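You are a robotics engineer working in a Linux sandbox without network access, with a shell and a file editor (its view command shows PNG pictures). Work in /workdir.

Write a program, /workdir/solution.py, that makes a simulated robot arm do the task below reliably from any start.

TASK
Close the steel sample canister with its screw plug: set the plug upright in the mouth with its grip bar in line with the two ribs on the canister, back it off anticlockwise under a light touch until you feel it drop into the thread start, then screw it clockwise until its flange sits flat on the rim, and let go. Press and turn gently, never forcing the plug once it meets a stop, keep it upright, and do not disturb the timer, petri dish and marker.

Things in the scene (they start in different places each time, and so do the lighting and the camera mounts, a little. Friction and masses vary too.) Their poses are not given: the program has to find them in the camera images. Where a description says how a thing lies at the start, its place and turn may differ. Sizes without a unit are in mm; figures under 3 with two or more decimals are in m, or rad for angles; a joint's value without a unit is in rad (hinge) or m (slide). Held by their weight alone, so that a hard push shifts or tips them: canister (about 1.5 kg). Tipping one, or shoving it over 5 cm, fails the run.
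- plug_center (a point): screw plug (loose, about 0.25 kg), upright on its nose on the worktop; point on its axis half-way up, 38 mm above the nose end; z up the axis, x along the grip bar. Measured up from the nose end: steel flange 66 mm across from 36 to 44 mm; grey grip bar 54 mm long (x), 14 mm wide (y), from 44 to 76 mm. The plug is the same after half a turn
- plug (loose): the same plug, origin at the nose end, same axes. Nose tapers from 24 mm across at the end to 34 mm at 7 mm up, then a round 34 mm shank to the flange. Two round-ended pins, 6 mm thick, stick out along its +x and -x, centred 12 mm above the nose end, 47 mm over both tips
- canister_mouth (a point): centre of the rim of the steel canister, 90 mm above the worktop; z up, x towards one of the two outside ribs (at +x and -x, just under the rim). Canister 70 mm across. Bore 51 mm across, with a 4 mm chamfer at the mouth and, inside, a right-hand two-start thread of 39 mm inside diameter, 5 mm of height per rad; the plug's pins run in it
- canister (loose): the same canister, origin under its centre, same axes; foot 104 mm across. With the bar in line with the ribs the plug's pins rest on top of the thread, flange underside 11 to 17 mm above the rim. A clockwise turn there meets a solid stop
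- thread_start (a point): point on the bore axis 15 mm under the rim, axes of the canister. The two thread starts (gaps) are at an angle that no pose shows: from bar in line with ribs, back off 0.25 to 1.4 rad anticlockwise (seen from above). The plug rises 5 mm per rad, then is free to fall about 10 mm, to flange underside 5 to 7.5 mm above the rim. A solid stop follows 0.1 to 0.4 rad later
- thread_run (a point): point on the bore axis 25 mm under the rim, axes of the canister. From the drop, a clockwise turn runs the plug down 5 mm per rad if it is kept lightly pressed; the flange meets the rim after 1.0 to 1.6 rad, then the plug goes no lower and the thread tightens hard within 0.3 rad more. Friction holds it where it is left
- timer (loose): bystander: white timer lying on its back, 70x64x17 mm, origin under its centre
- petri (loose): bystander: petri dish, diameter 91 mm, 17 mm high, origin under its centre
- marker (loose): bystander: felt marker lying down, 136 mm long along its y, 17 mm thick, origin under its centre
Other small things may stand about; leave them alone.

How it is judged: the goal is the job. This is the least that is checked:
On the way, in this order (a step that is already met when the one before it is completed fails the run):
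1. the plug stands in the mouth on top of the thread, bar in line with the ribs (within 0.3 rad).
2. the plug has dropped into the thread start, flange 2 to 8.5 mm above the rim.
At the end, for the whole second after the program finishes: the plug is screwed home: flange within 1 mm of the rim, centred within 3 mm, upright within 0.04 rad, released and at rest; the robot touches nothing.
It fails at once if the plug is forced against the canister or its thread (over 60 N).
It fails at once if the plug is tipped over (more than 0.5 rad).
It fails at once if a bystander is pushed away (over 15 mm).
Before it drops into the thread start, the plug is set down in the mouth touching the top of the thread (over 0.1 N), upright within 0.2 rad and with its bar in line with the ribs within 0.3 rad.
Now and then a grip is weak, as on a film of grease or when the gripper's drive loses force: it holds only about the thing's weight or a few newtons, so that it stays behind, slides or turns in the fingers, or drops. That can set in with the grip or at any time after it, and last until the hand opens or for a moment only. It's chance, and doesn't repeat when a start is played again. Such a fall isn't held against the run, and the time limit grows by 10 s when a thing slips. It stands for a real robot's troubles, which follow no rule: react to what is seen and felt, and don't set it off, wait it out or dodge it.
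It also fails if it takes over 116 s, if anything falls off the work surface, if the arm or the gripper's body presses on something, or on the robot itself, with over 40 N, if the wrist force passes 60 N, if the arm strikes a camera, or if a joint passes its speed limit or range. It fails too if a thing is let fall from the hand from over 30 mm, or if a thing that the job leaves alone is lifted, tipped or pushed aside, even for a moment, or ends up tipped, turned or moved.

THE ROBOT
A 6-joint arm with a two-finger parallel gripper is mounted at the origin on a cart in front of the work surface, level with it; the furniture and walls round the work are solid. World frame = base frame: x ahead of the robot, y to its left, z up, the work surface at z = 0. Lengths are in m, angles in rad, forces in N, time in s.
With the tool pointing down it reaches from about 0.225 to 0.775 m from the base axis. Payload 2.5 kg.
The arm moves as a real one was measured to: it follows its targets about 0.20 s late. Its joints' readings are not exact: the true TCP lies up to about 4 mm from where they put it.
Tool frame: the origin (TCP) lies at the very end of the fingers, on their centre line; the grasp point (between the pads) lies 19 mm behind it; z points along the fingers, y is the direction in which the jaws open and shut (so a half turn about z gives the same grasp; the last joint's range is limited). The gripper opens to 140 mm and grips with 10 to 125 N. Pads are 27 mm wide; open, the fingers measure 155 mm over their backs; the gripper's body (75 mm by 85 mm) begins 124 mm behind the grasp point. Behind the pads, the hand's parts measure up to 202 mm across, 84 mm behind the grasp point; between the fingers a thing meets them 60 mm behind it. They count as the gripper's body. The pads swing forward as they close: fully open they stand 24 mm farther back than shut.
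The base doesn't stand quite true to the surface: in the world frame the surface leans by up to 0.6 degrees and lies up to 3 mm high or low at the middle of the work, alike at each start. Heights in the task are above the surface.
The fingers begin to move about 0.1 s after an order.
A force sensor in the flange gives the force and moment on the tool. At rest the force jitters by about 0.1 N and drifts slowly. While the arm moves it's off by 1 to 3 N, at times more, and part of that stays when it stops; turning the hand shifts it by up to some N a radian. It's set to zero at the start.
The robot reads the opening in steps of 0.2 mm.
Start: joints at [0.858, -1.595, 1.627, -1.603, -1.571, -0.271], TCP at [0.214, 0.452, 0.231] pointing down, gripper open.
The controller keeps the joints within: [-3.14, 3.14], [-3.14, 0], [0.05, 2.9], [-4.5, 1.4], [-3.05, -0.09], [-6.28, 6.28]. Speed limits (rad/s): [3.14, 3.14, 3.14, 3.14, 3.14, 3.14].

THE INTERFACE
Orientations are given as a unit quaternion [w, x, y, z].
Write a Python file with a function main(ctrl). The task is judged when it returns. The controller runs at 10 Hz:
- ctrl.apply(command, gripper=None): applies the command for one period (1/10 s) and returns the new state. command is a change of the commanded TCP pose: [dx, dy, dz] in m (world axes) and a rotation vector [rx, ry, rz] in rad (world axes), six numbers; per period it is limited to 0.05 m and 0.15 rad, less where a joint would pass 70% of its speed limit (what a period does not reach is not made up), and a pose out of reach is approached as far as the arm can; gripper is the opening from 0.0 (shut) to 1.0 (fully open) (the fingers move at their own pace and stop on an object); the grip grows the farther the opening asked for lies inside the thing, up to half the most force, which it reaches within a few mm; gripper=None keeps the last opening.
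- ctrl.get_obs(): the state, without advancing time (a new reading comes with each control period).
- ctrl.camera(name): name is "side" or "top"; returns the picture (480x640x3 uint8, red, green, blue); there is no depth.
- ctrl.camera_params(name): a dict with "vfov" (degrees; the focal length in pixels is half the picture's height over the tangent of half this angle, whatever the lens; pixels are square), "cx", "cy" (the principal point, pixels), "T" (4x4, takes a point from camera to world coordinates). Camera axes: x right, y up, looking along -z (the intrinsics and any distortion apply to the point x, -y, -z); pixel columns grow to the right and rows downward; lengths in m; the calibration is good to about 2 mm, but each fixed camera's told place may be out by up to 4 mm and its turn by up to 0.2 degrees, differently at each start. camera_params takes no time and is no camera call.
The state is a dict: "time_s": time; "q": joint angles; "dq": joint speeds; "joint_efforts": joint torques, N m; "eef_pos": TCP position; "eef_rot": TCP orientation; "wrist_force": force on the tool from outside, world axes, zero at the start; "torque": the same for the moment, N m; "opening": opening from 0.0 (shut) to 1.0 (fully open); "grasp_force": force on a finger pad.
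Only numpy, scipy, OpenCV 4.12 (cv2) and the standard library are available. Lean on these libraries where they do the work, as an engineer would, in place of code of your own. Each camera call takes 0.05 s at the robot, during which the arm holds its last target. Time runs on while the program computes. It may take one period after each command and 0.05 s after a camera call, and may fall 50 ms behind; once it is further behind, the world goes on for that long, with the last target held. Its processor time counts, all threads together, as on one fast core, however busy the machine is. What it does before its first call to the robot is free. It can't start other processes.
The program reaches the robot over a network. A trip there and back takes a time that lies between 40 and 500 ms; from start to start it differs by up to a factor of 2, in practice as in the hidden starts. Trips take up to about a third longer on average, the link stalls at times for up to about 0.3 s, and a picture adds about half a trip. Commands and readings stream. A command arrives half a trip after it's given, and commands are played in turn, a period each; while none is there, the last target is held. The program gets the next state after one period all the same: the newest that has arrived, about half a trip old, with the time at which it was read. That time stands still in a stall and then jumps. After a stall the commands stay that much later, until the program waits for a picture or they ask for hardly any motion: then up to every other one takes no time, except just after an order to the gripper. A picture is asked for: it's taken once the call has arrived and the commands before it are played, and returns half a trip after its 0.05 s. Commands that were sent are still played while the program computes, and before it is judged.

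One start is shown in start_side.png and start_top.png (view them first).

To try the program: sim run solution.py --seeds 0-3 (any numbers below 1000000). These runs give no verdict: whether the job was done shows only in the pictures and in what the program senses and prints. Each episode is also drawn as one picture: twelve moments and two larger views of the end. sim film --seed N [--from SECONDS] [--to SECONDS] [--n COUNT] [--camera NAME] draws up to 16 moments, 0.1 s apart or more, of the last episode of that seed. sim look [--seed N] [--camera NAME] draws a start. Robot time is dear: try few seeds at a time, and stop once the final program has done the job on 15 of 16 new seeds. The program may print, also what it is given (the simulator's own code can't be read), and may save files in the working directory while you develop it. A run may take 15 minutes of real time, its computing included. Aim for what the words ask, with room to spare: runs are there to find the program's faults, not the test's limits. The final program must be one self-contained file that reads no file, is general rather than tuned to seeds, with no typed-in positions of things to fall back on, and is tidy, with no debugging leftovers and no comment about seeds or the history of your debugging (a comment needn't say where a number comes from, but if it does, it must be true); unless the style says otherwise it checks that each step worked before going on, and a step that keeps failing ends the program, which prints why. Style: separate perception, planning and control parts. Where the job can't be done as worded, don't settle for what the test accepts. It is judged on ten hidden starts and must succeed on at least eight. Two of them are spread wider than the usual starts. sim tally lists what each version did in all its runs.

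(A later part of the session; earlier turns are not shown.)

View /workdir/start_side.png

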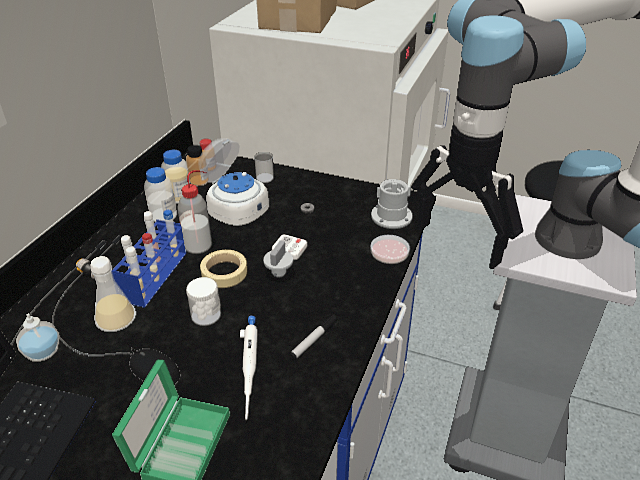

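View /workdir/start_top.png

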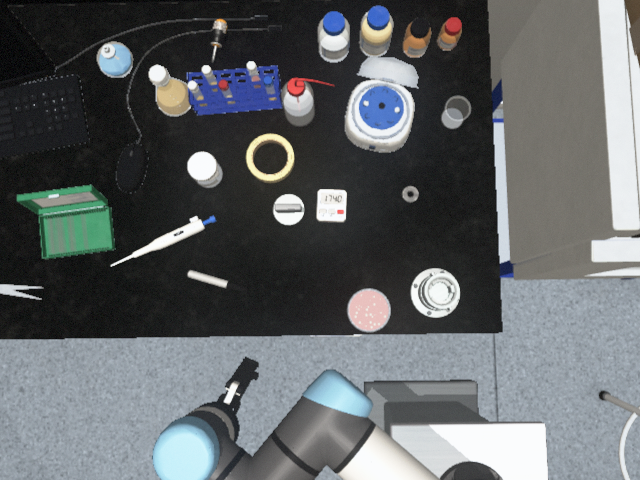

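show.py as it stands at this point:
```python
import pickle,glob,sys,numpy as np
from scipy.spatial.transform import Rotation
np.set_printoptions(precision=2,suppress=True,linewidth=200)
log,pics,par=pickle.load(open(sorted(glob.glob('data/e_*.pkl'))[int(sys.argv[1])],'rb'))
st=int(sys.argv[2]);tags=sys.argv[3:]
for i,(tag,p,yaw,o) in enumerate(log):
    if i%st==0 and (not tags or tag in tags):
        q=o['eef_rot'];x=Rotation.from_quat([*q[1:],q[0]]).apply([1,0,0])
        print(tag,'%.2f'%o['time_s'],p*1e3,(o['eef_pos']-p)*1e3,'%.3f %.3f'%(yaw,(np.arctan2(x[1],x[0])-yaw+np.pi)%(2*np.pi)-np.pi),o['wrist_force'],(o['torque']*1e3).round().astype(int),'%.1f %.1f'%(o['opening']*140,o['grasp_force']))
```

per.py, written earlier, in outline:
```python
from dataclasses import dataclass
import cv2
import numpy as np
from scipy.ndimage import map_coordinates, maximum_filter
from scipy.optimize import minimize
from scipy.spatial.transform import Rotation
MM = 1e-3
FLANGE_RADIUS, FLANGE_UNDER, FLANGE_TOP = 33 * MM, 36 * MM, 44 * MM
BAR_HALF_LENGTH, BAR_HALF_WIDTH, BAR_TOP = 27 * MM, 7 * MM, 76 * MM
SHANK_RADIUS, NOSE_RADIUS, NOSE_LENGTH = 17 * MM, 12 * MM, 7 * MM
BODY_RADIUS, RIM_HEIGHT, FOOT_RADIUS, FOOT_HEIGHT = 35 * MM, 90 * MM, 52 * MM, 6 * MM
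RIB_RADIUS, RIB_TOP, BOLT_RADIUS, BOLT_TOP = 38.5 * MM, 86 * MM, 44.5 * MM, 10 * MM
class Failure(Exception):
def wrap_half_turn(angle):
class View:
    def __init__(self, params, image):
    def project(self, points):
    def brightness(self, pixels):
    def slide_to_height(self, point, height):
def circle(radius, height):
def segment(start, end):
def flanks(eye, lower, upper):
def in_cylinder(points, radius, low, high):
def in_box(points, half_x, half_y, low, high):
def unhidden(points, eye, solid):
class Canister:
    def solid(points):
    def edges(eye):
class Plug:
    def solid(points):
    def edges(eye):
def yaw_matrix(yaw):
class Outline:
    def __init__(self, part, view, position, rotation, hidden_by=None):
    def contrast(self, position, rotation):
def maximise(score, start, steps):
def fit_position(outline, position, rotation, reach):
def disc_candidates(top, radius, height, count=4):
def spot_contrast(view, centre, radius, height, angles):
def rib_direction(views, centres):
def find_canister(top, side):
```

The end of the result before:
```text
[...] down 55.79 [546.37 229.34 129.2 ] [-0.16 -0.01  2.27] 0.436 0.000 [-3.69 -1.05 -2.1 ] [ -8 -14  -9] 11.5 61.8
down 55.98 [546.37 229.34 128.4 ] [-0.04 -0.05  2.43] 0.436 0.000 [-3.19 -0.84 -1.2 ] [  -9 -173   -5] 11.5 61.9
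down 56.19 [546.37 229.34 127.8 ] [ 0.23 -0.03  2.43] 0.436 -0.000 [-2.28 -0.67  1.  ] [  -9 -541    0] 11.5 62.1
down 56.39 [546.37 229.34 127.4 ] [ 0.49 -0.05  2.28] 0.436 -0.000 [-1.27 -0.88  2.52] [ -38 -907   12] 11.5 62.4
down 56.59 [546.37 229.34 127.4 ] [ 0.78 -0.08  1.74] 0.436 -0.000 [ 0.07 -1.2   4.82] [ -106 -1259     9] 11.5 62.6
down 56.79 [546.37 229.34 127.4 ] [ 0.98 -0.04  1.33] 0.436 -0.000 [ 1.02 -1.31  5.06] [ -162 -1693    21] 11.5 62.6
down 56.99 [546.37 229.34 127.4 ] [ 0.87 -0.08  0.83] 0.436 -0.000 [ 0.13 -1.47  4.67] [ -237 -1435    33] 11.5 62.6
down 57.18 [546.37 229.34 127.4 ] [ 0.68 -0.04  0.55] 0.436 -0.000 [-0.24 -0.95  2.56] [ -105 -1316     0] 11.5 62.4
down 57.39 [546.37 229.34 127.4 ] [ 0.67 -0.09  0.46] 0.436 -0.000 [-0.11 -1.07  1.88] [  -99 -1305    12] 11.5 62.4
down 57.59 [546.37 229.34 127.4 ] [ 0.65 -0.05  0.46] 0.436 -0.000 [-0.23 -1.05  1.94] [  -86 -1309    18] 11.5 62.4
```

```bash
cd /workdir; python3 show.py 0 3 close press down | awk 'NR<32 || NR>50'; cat > vp.py <<'E'
import pickle,glob,sys,numpy as np,cv2
from per import *
rows=[]
for k in sys.argv[1:]:
  log,pics,par=pickle.load(open(sorted(glob.glob('data/e_*.pkl'))[int(k)],'rb'))
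  for cam in('top','side'):
    r=[]
    for tag,n,im,p,yaw,o in pics[2:]:
        if n!=cam: continue
        v=View(par[n],im);u,w=v.project(p-[0,0,.015]).round().astype(int)
        r.append(cv2.resize(im[w-40:w+40,u-40:u+40,::-1],None,fx=3,fy=3,interpolation=cv2.INTER_NEAREST))
    rows.append(np.hstack(r))
cv2.imwrite('pics/v.png',np.vstack(rows))
E
python3 vp.py 0 1; ls data/e_*
```

View /workdir/pics/v.png

View /workdir/pics/film_18_0.png

```bash
cd /workdir; python3 show.py 1 3 close press unpress; python3 show.py 1 2 down | tail -22
```

```text
close 7.84 [533.91 377.78  52.  ] [ 0.03 -0.01  0.01] 1.779 0.000 [2.02 3.55 0.13] [ 22 -17 -36] 49.0 0.0
close 8.14 [533.91 377.78  52.  ] [0.02 0.01 0.06] 1.779 -0.000 [2.13 3.48 0.18] [ 17 -28 -43] 49.0 0.0
close 8.44 [533.91 377.78  52.  ] [-0.01 -0.02 -0.01] 1.779 0.000 [1.93 3.59 0.19] [ 17 -21 -35] 46.8 0.0
close 8.73 [533.91 377.78  52.  ] [ 0.01 -0.03 -0.01] 1.779 -0.000 [2.19 3.47 0.05] [ 21 -23 -30] 40.2 0.0
close 9.03 [533.91 377.78  52.  ] [ 0.04 -0.    0.03] 1.779 0.000 [2.32 3.23 0.17] [ 15 -22 -30] 33.6 0.0
close 9.32 [533.91 377.78  52.  ] [ 0.01 -0.   -0.  ] 1.779 0.000 [1.92 3.58 0.09] [ 22 -20 -36] 27.1 0.0
close 9.62 [533.91 377.78  52.  ] [0.01 0.   0.04] 1.779 0.000 [2.1  3.4  0.31] [ 23 -25 -32] 20.3 0.0
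close 9.93 [533.91 377.78  52.  ] [ 0.04 -0.    0.03] 1.779 0.000 [1.42 3.22 1.25] [-41 108 -32] 13.9 3.8
close 10.24 [533.91 377.78  52.  ] [0.12 0.05 0.28] 1.779 0.000 [1.55 3.23 2.99] [-75 161 -40] 11.5 60.9
close 10.54 [533.91 377.78  52.  ] [0.08 0.05 0.24] 1.779 0.000 [1.45 3.08 2.91] [-80 164 -24] 11.5 60.9
press 12.24 [533.91 377.78  51.8 ] [0.13 0.03 0.48] 1.779 0.000 [1.59 3.01 3.06] [-74 158 -33] 11.5 60.9
press 12.53 [533.91 377.78  51.8 ] [0.11 0.09 0.47] 1.779 0.000 [1.5  3.08 2.71] [-80 155 -41] 11.5 60.9
press 12.82 [533.91 377.78  51.8 ] [0.07 0.07 0.41] 1.779 0.000 [0.75 3.12 4.71] [-176  415  -34] 11.5 61.1
press 13.14 [533.91 377.78  51.8 ] [0.1  0.05 0.4 ] 1.779 0.000 [0.71 2.76 5.31] [-207  472  -42] 11.5 61.1
press 13.43 [533.91 377.78  51.6 ] [0.14 0.05 0.63] 1.779 0.000 [0.72 2.97 5.16] [-214  469  -34] 11.5 61.1
press 13.74 [533.91 377.78  51.6 ] [0.13 0.1  0.6 ] 1.779 0.000 [0.61 2.56 6.17] [-255  570  -42] 11.5 61.2
press 14.04 [533.91 377.78  51.6 ] [0.19 0.11 0.6 ] 1.779 0.000 [0.36 2.67 6.95] [-291  629  -32] 11.5 61.3
press 14.34 [533.91 377.78  51.4 ] [0.22 0.11 0.79] 1.779 0.000 [0.16 2.86 6.93] [-292  647  -39] 11.5 61.3
press 14.64 [533.91 377.78  51.4 ] [0.18 0.11 0.76] 1.779 0.000 [0.12 2.79 6.97] [-288  641  -44] 11.5 61.3
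press 14.94 [533.91 377.78  51.4 ] [0.25 0.13 0.75] 1.779 0.000 [-0.16  2.69  8.48] [-334  758  -40] 11.5 61.5
press 15.23 [533.91 377.78  51.2 ] [0.18 0.13 0.71] 1.779 0.000 [1.59 3.52 2.43] [ 30  53 -38] 13.1 23.0
press 15.54 [533.91 377.78  51.2 ] [0.17 0.04 0.42] 1.779 0.000 [2.25 3.46 1.76] [ 39 -61 -28] 13.3 18.0
press 15.84 [533.91 377.78  51.2 ] [0.27 0.14 0.55] 1.779 0.000 [1.63 3.46 4.59] [ 31 142 -33] 11.5 62.6
press 16.14 [533.91 377.78  51.2 ] [0.29 0.17 0.55] 1.779 0.000 [1.38 3.57 4.86] [ -2 204 -29] 11.5 62.6
press 16.44 [533.91 377.78  51.  ] [0.27 0.16 0.75] 1.779 0.000 [1.44 3.5  4.94] [ -7 214 -32] 11.5 62.6
press 16.74 [533.91 377.78  51.  ] [0.26 0.17 0.69] 1.779 0.000 [1.23 3.46 6.17] [-53 354 -39] 11.5 62.8
press 17.03 [533.91 377.78  51.  ] [0.29 0.19 0.68] 1.779 0.000 [0.81 3.   7.19] [-120  484  -31] 11.5 62.9
press 17.34 [533.91 377.78  50.8 ] [0.29 0.18 0.91] 1.779 0.000 [0.54 3.1  6.93] [-138  492  -29] 11.5 62.9
press 17.64 [533.91 377.78  50.8 ] [0.29 0.22 0.92] 1.779 0.000 [0.68 3.16 7.1 ] [-137  488  -35] 11.5 62.9
press 17.93 [533.91 377.78  50.8 ] [0.34 0.21 0.88] 1.779 0.000 [-0.03  3.24  9.1 ] [-241  719  -29] 11.5 63.1
down 48.28 [546.37 229.34 159.2 ] [-0.15 -0.01  0.57] 0.436 0.000 [-3.77 -1.11 -2.22] [-2 -9 -3] 11.5 61.8
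down 54.29 [546.37 229.34 135.2 ] [-0.13 -0.06  2.27] 0.436 -0.000 [-3.88 -1.14 -1.92] [ -9  -2 -14] 11.5 61.8
down 54.59 [546.37 229.34 134.  ] [-0.15 -0.06  2.28] 0.436 -0.000 [-3.88 -1.02 -2.02] [ -7  -8 -14] 11.5 61.8
down 54.88 [546.37 229.34 132.8 ] [-0.15 -0.04  2.31] 0.436 0.000 [-3.57 -1.   -2.17] [ -9 -14  -6] 11.5 61.8
down 55.19 [546.37 229.34 131.6 ] [-0.14 -0.01  2.28] 0.436 0.000 [-3.89 -0.54 -2.2 ] [ -1 -13  -8] 11.5 61.8
down 55.48 [546.37 229.34 130.4 ] [-0.16 -0.03  2.31] 0.436 0.000 [-3.75 -1.   -2.03] [-10 -20  -8] 11.5 61.8
down 55.79 [546.37 229.34 129.2 ] [-0.16 -0.01  2.27] 0.436 0.000 [-3.69 -1.05 -2.1 ] [ -8 -14  -9] 11.5 61.8
down 56.09 [546.37 229.34 128.  ] [ 0.08 -0.02  2.5 ] 0.436 -0.000 [-2.64 -0.8  -0.08] [  -9 -368   -3] 11.5 62.0
down 56.39 [546.37 229.34 127.4 ] [ 0.49 -0.05  2.28] 0.436 -0.000 [-1.27 -0.88  2.52] [ -38 -907   12] 11.5 62.4
down 56.69 [546.37 229.34 127.4 ] [ 0.91 -0.04  1.56] 0.436 -0.000 [ 0.3  -1.38  5.46] [ -144 -1434    21] 11.5 62.7
down 56.99 [546.37 229.34 127.4 ] [ 0.87 -0.08  0.83] 0.436 -0.000 [ 0.13 -1.47  4.67] [ -237 -1435    33] 11.5 62.6
down 57.28 [546.37 229.34 127.4 ] [ 0.68 -0.05  0.48] 0.436 -0.000 [-0.14 -0.97  2.01] [ -103 -1315    12] 11.5 62.4
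down 57.59 [546.37 229.34 127.4 ] [ 0.65 -0.05  0.46] 0.436 -0.000 [-0.23 -1.05  1.94] [  -86 -1309    18] 11.5 62.4
data/e_1799223836949.pkl
data/e_1799223843140.pkl
```

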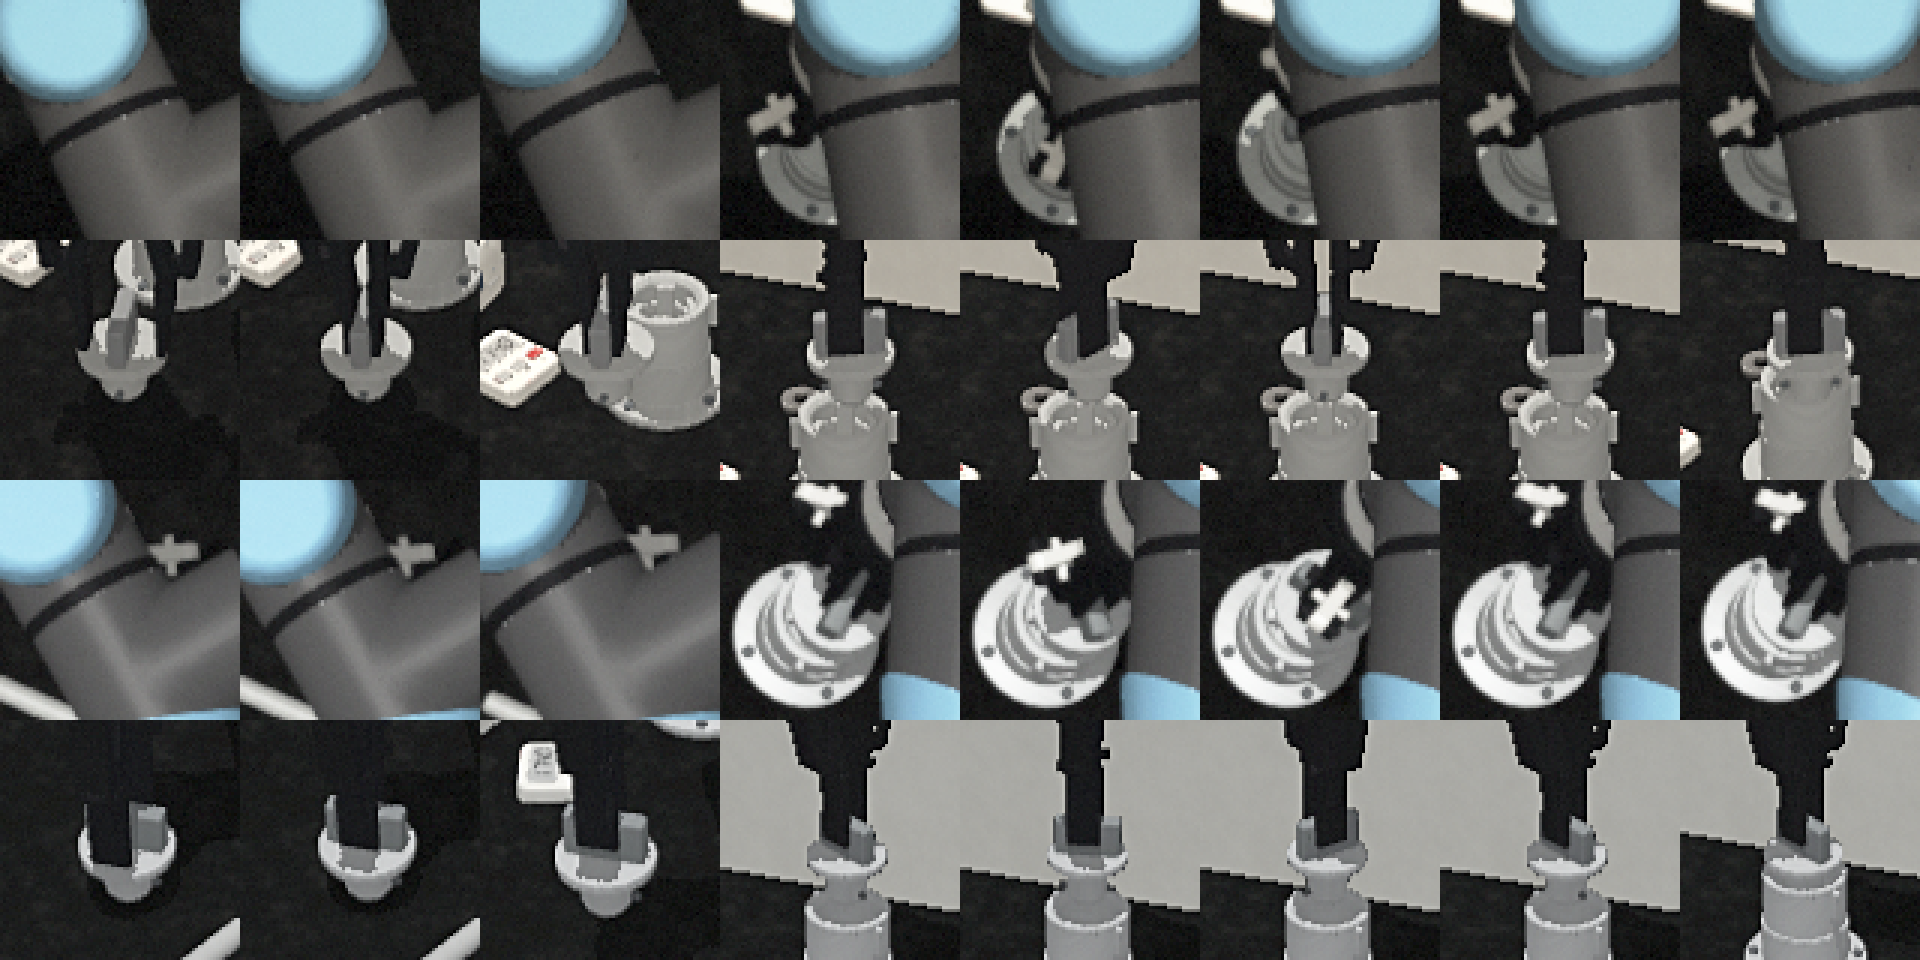

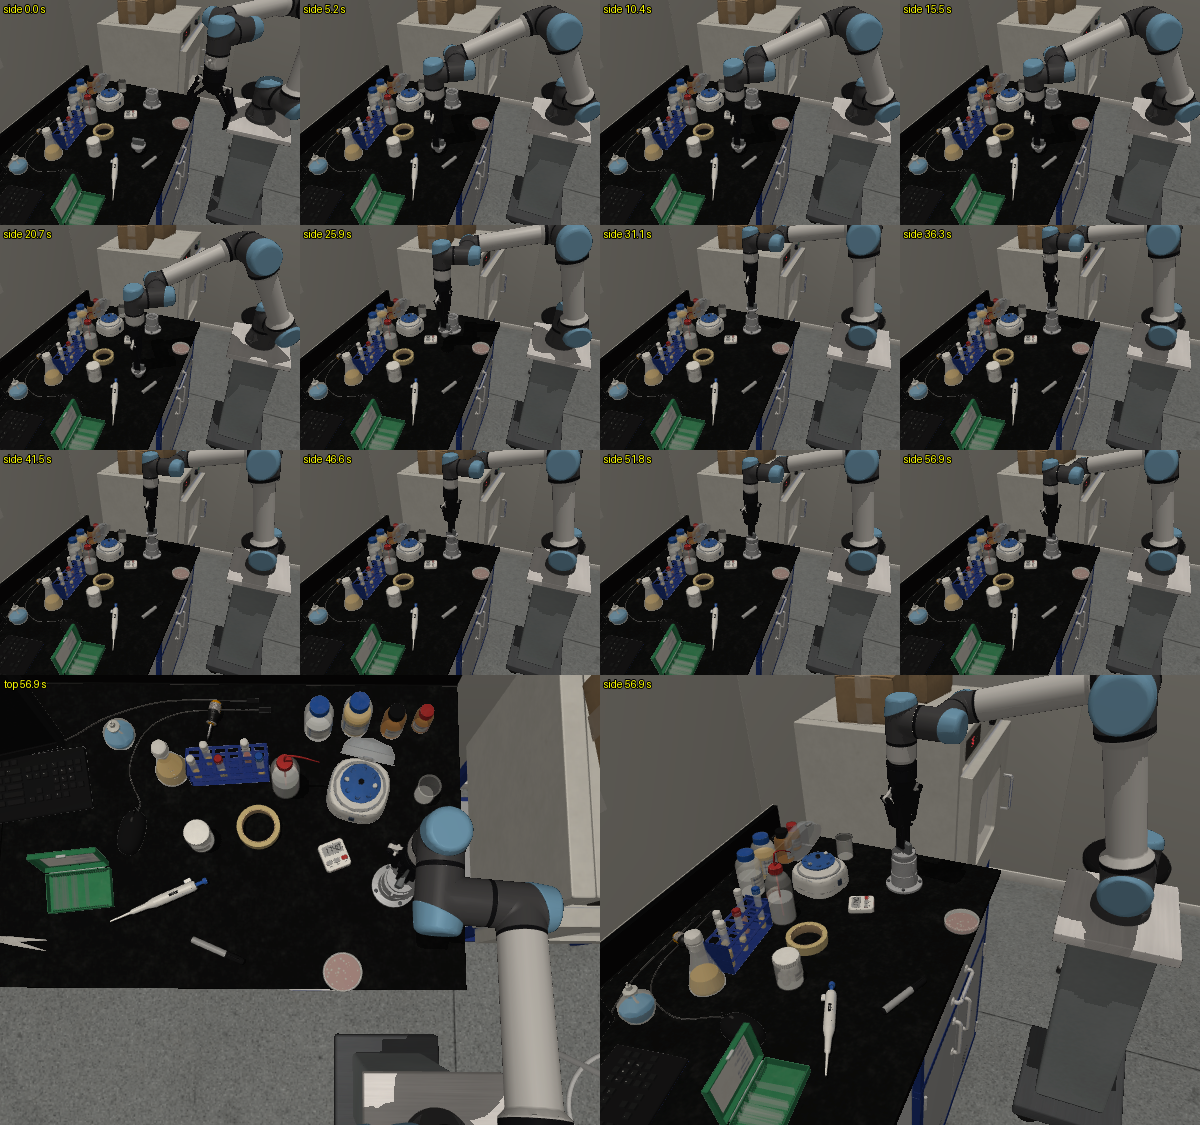

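```text
close 6.92 [506.79 460.96  52.  ] [-0.01  0.04  0.01] 0.122 -0.000 [ 6.56 -5.61  0.01] [-184 -239  -61] 49.0 0.0
close 7.22 [506.79 460.96  52.  ] [0.04 0.02 0.08] 0.122 -0.000 [ 6.59 -5.46  0.14] [-184 -233  -81] 44.8 0.0
close 7.53 [506.79 460.96  52.  ] [-0.01  0.04  0.01] 0.122 -0.000 [ 6.66 -5.48 -0.02] [-185 -233  -72] 38.0 0.0
close 7.83 [506.79 460.96  52.  ] [-0.01  0.04  0.05] 0.122 -0.000 [ 6.63 -5.46  0.01] [-187 -234  -62] 31.4 0.0
close 8.12 [506.79 460.96  52.  ] [0.03 0.02 0.03] 0.122 -0.000 [ 6.65 -5.41 -0.  ] [-182 -227  -62] 24.9 0.0
close 8.42 [506.79 460.96  52.  ] [0.01 0.01 0.04] 0.122 -0.000 [ 6.81 -5.37  0.04] [-187 -228  -67] 18.3 0.0
close 8.72 [506.79 460.96  52.  ] [0.08 0.1  0.2 ] 0.122 -0.000 [ 6.78 -5.52  1.59] [-203 -209  -72] 12.7 33.3
close 9.03 [506.79 460.96  52.  ] [0.15 0.11 0.3 ] 0.122 -0.000 [ 6.53 -5.53  2.6 ] [-228 -153  -78] 11.5 60.8
close 9.32 [506.79 460.96  52.  ] [0.11 0.11 0.25] 0.122 -0.000 [ 6.47 -5.55  2.4 ] [-222 -159  -76] 11.5 60.8
close 9.62 [506.79 460.96  52.  ] [0.13 0.13 0.33] 0.122 -0.000 [ 6.47 -5.56  2.57] [-226 -150  -68] 11.5 60.8
press 10.82 [506.79 460.96  51.8 ] [0.15 0.1  0.49] 0.122 -0.000 [ 6.41 -5.5   2.47] [-219 -158  -69] 11.5 60.8
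press 11.12 [506.79 460.96  51.8 ] [0.19 0.12 0.5 ] 0.122 -0.000 [ 5.8  -6.02  4.31] [-390   47  -73] 11.5 61.0
press 11.42 [506.79 460.96  51.8 ] [0.15 0.08 0.27] 0.122 -0.000 [ 6.39 -5.78  2.33] [-215 -202  -70] 12.9 25.6
press 11.71 [506.79 460.96  51.6 ] [0.13 0.13 0.46] 0.122 -0.000 [ 6.4  -5.48  2.43] [-214 -210  -75] 12.9 25.6
press 12.02 [506.79 460.96  51.6 ] [0.19 0.11 0.4 ] 0.122 -0.000 [ 6.6  -5.58  2.59] [-251 -213  -71] 12.9 25.6
press 12.31 [506.79 460.96  51.6 ] [0.19 0.11 0.34] 0.122 -0.000 [ 6.36 -5.58  2.87] [-246 -216  -61] 12.9 25.6
press 12.62 [506.79 460.96  51.4 ] [0.18 0.14 0.58] 0.122 -0.000 [ 6.63 -5.62  2.89] [-247 -204  -69] 12.9 25.6
press 12.92 [506.79 460.96  51.4 ] [0.22 0.12 0.53] 0.122 -0.000 [ 6.43 -5.69  2.7 ] [-236 -219  -59] 12.9 25.6
press 13.22 [506.79 460.96  51.4 ] [0.22 0.08 0.36] 0.122 -0.000 [ 6.56 -5.61  2.86] [-227 -229  -71] 12.9 25.6
press 13.52 [506.79 460.96  51.4 ] [0.22 0.1  0.34] 0.122 -0.000 [ 6.63 -5.51  3.02] [-242 -224  -69] 12.9 25.6
press 13.81 [506.79 460.96  51.2 ] [0.19 0.12 0.55] 0.122 -0.000 [ 6.31 -5.58  2.85] [-248 -216  -75] 12.9 25.6
press 14.12 [506.79 460.96  51.2 ] [0.2  0.08 0.35] 0.122 -0.000 [ 6.69 -5.84  2.94] [-243 -231  -64] 12.9 25.6
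press 14.42 [506.79 460.96  51.2 ] [0.22 0.1  0.37] 0.122 -0.000 [ 6.52 -5.24  3.14] [-236 -219  -73] 12.9 25.6
press 14.72 [506.79 460.96  51.  ] [0.19 0.13 0.55] 0.122 -0.000 [ 6.55 -5.68  3.1 ] [-245 -220  -72] 12.9 25.6
press 15.02 [506.79 460.96  51.  ] [0.19 0.09 0.4 ] 0.122 -0.000 [ 6.26 -5.61  2.83] [-232 -225  -65] 12.9 25.6
press 15.31 [506.79 460.96  51.  ] [0.23 0.13 0.39] 0.122 -0.000 [ 6.4  -5.49  2.92] [-233 -221  -69] 12.9 25.6
press 15.62 [506.79 460.96  50.8 ] [0.2  0.11 0.55] 0.122 -0.000 [ 6.53 -5.7   3.09] [-238 -219  -71] 12.9 25.6
press 15.92 [506.79 460.96  50.8 ] [0.18 0.14 0.54] 0.122 -0.000 [ 6.39 -5.7   2.88] [-238 -218  -71] 12.9 25.6
press 16.22 [506.79 460.96  50.8 ] [0.17 0.12 0.35] 0.122 -0.000 [ 6.43 -5.5   3.06] [-228 -232  -64] 13.1 25.6
press 16.52 [506.79 460.96  50.8 ] [0.22 0.13 0.41] 0.122 -0.000 [ 6.32 -5.42  3.21] [-223 -232  -74] 13.1 25.6
unpress 16.82 [506.79 460.96  51.1 ] [0.19 0.13 0.07] 0.122 -0.000 [ 6.59 -5.44  2.89] [-238 -223  -66] 13.1 25.6
unpress 17.11 [506.79 460.96  51.4 ] [ 0.13  0.08 -0.16] 0.122 -0.000 [ 6.83 -5.06  0.9 ] [ -97 -374  -68] 13.1 25.4
unpress 17.42 [506.79 460.96  51.4 ] [ 0.1   0.06 -0.21] 0.122 -0.000 [ 6.83 -5.19 -0.06] [ -71 -372  -71] 12.9 25.3
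unpress 17.72 [506.79 460.96  51.7 ] [-0.07 -0.   -0.44] 0.122 -0.000 [ 6.29 -5.07 -1.74] [-161 -271  -70] 12.9 25.2
unpress 18.02 [506.79 460.96  51.7 ] [-0.17 -0.07 -0.41] 0.122 -0.000 [ 6.21 -5.52 -2.25] [-179 -227  -61] 12.9 25.1
unpress 18.32 [506.79 460.96  52.  ] [-0.13 -0.04 -0.53] 0.122 -0.000 [ 6.58 -5.74 -2.1 ] [-180 -237  -63] 12.9 25.0
unpress 18.62 [506.79 460.96  52.3 ] [-0.14 -0.04 -0.58] 0.122 -0.000 [ 6.4  -5.6  -1.82] [-183 -240  -70] 12.9 24.8
unpress 18.92 [506.79 460.96  52.3 ] [-0.12 -0.06 -0.5 ] 0.122 -0.000 [ 6.43 -5.41 -2.2 ] [-183 -239  -66] 12.9 24.8
unpress 19.22 [506.79 460.96  52.6 ] [-0.14 -0.07 -0.55] 0.122 -0.000 [ 6.69 -5.35 -2.18] [-189 -237  -62] 12.9 24.6
unpress 19.51 [506.79 460.96  52.6 ] [-0.12 -0.03 -0.38] 0.122 -0.000 [ 6.71 -5.64 -2.07] [-193 -234  -77] 12.9 24.8
unpress 19.82 [506.79 460.96  52.9 ] [-0.15 -0.06 -0.55] 0.122 -0.000 [ 6.67 -5.46 -1.86] [-180 -235  -74] 12.9 24.8
unpress 20.12 [506.79 460.96  53.2 ] [-0.12 -0.05 -0.57] 0.122 -0.000 [ 6.54 -5.24 -1.84] [-181 -253  -62] 12.9 24.8
unpress 20.42 [506.79 460.96  53.2 ] [-0.17 -0.05 -0.54] 0.122 0.000 [ 6.69 -5.31 -1.93] [-168 -232  -72] 12.9 24.8
down 50.33 [581.25  85.23 138.  ] [-0.14  0.04  1.77] -0.471 -0.000 [  7.17 -10.71  -1.76] [-374 -276 -116] 10.7 62.7
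down 50.53 [581.25  85.23 137.2 ] [-0.14  0.03  1.74] -0.471 -0.000 [  7.02 -10.54  -2.26] [-376 -270 -122] 10.7 62.7
down 50.73 [581.25  85.23 136.4 ] [-0.13  0.04  1.76] -0.471 -0.000 [  6.96 -10.67  -1.85] [-373 -254 -109] 10.7 62.7
down 50.94 [581.25  85.23 135.6 ] [-0.12  0.04  1.73] -0.471 -0.000 [  7.02 -10.71  -1.96] [-380 -270 -121] 10.7 62.7
down 51.14 [581.25  85.23 134.8 ] [-0.13  0.04  1.88] -0.471 -0.000 [  6.65 -10.56  -2.03] [-386 -267 -131] 10.7 62.7
down 51.34 [581.25  85.23 134.  ] [-0.13  0.02  1.96] -0.471 -0.000 [  7.17 -10.53  -2.07] [-375 -262 -111] 10.7 62.7
down 51.54 [581.25  85.23 133.2 ] [-0.13  0.03  1.99] -0.471 -0.000 [  7.05 -10.47  -1.94] [-374 -271 -124] 10.7 62.7
down 51.74 [581.25  85.23 132.4 ] [-0.12  0.    1.99] -0.471 -0.000 [  7.27 -10.74  -1.98] [-389 -268 -130] 10.7 62.7
down 51.94 [581.25  85.23 131.6 ] [-0.16 -0.01  1.98] -0.471 -0.000 [  6.9  -10.86  -2.2 ] [-388 -268 -113] 10.7 62.7
down 52.13 [581.25  85.23 130.8 ] [-0.12  0.02  2.  ] -0.471 -0.000 [  6.95 -10.88  -1.95] [-375 -259 -116] 10.7 62.7
down 52.34 [581.25  85.23 130.  ] [-0.13  0.01  1.99] -0.471 -0.000 [  6.93 -10.86  -2.31] [-381 -259 -112] 10.7 62.7
down 52.54 [581.25  85.23 129.2 ] [-0.16  0.04  1.95] -0.471 -0.000 [  7.25 -10.71  -2.16] [-372 -264 -125] 10.7 62.7
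down 52.74 [581.25  85.23 128.4 ] [-0.12  0.03  2.  ] -0.471 -0.000 [  7.28 -10.86  -2.13] [-380 -268 -113] 10.7 62.7
down 52.94 [581.25  85.23 127.8 ] [-0.13 -0.    1.8 ] -0.471 -0.000 [  7.19 -10.93  -2.11] [-381 -272 -118] 10.7 62.7
down 53.14 [581.25  85.23 127.4 ] [-0.05  0.06  1.53] -0.471 0.000 [  7.38 -10.37   0.23] [-317 -258 -124] 10.7 62.9
down 53.34 [581.25  85.23 127.  ] [0.2  0.03 1.37] -0.471 -0.000 [  7.98 -10.25   2.68] [-209 -443 -132] 10.7 63.2
down 53.53 [581.25  85.23 126.8 ] [0.42 0.01 1.16] -0.471 -0.000 [  8.42 -10.64   3.78] [-303 -728 -150] 10.7 63.3
down 53.74 [581.25  85.23 126.8 ] [ 0.53 -0.06  0.91] -0.471 -0.000 [  7.78 -11.09   6.28] [-516 -552 -154] 10.7 63.5
down 53.94 [581.25  85.23 126.8 ] [ 0.56 -0.07  0.82] -0.471 -0.000 [  7.31 -11.2    7.48] [-527 -407 -151] 10.7 63.7
down 54.14 [581.25  85.23 126.8 ] [ 0.55 -0.1   0.78] -0.471 -0.000 [  7.46 -11.29   7.41] [-565 -403 -154] 10.7 63.7
down 54.34 [581.25  85.23 126.8 ] [ 0.54 -0.09  0.78] -0.471 -0.000 [  7.15 -11.37   7.54] [-572 -397 -164] 10.7 63.7
down 54.54 [581.25  85.23 126.8 ] [ 0.58 -0.1   0.79] -0.471 -0.000 [  7.31 -11.23   7.57] [-568 -407 -149] 10.7 63.7
```

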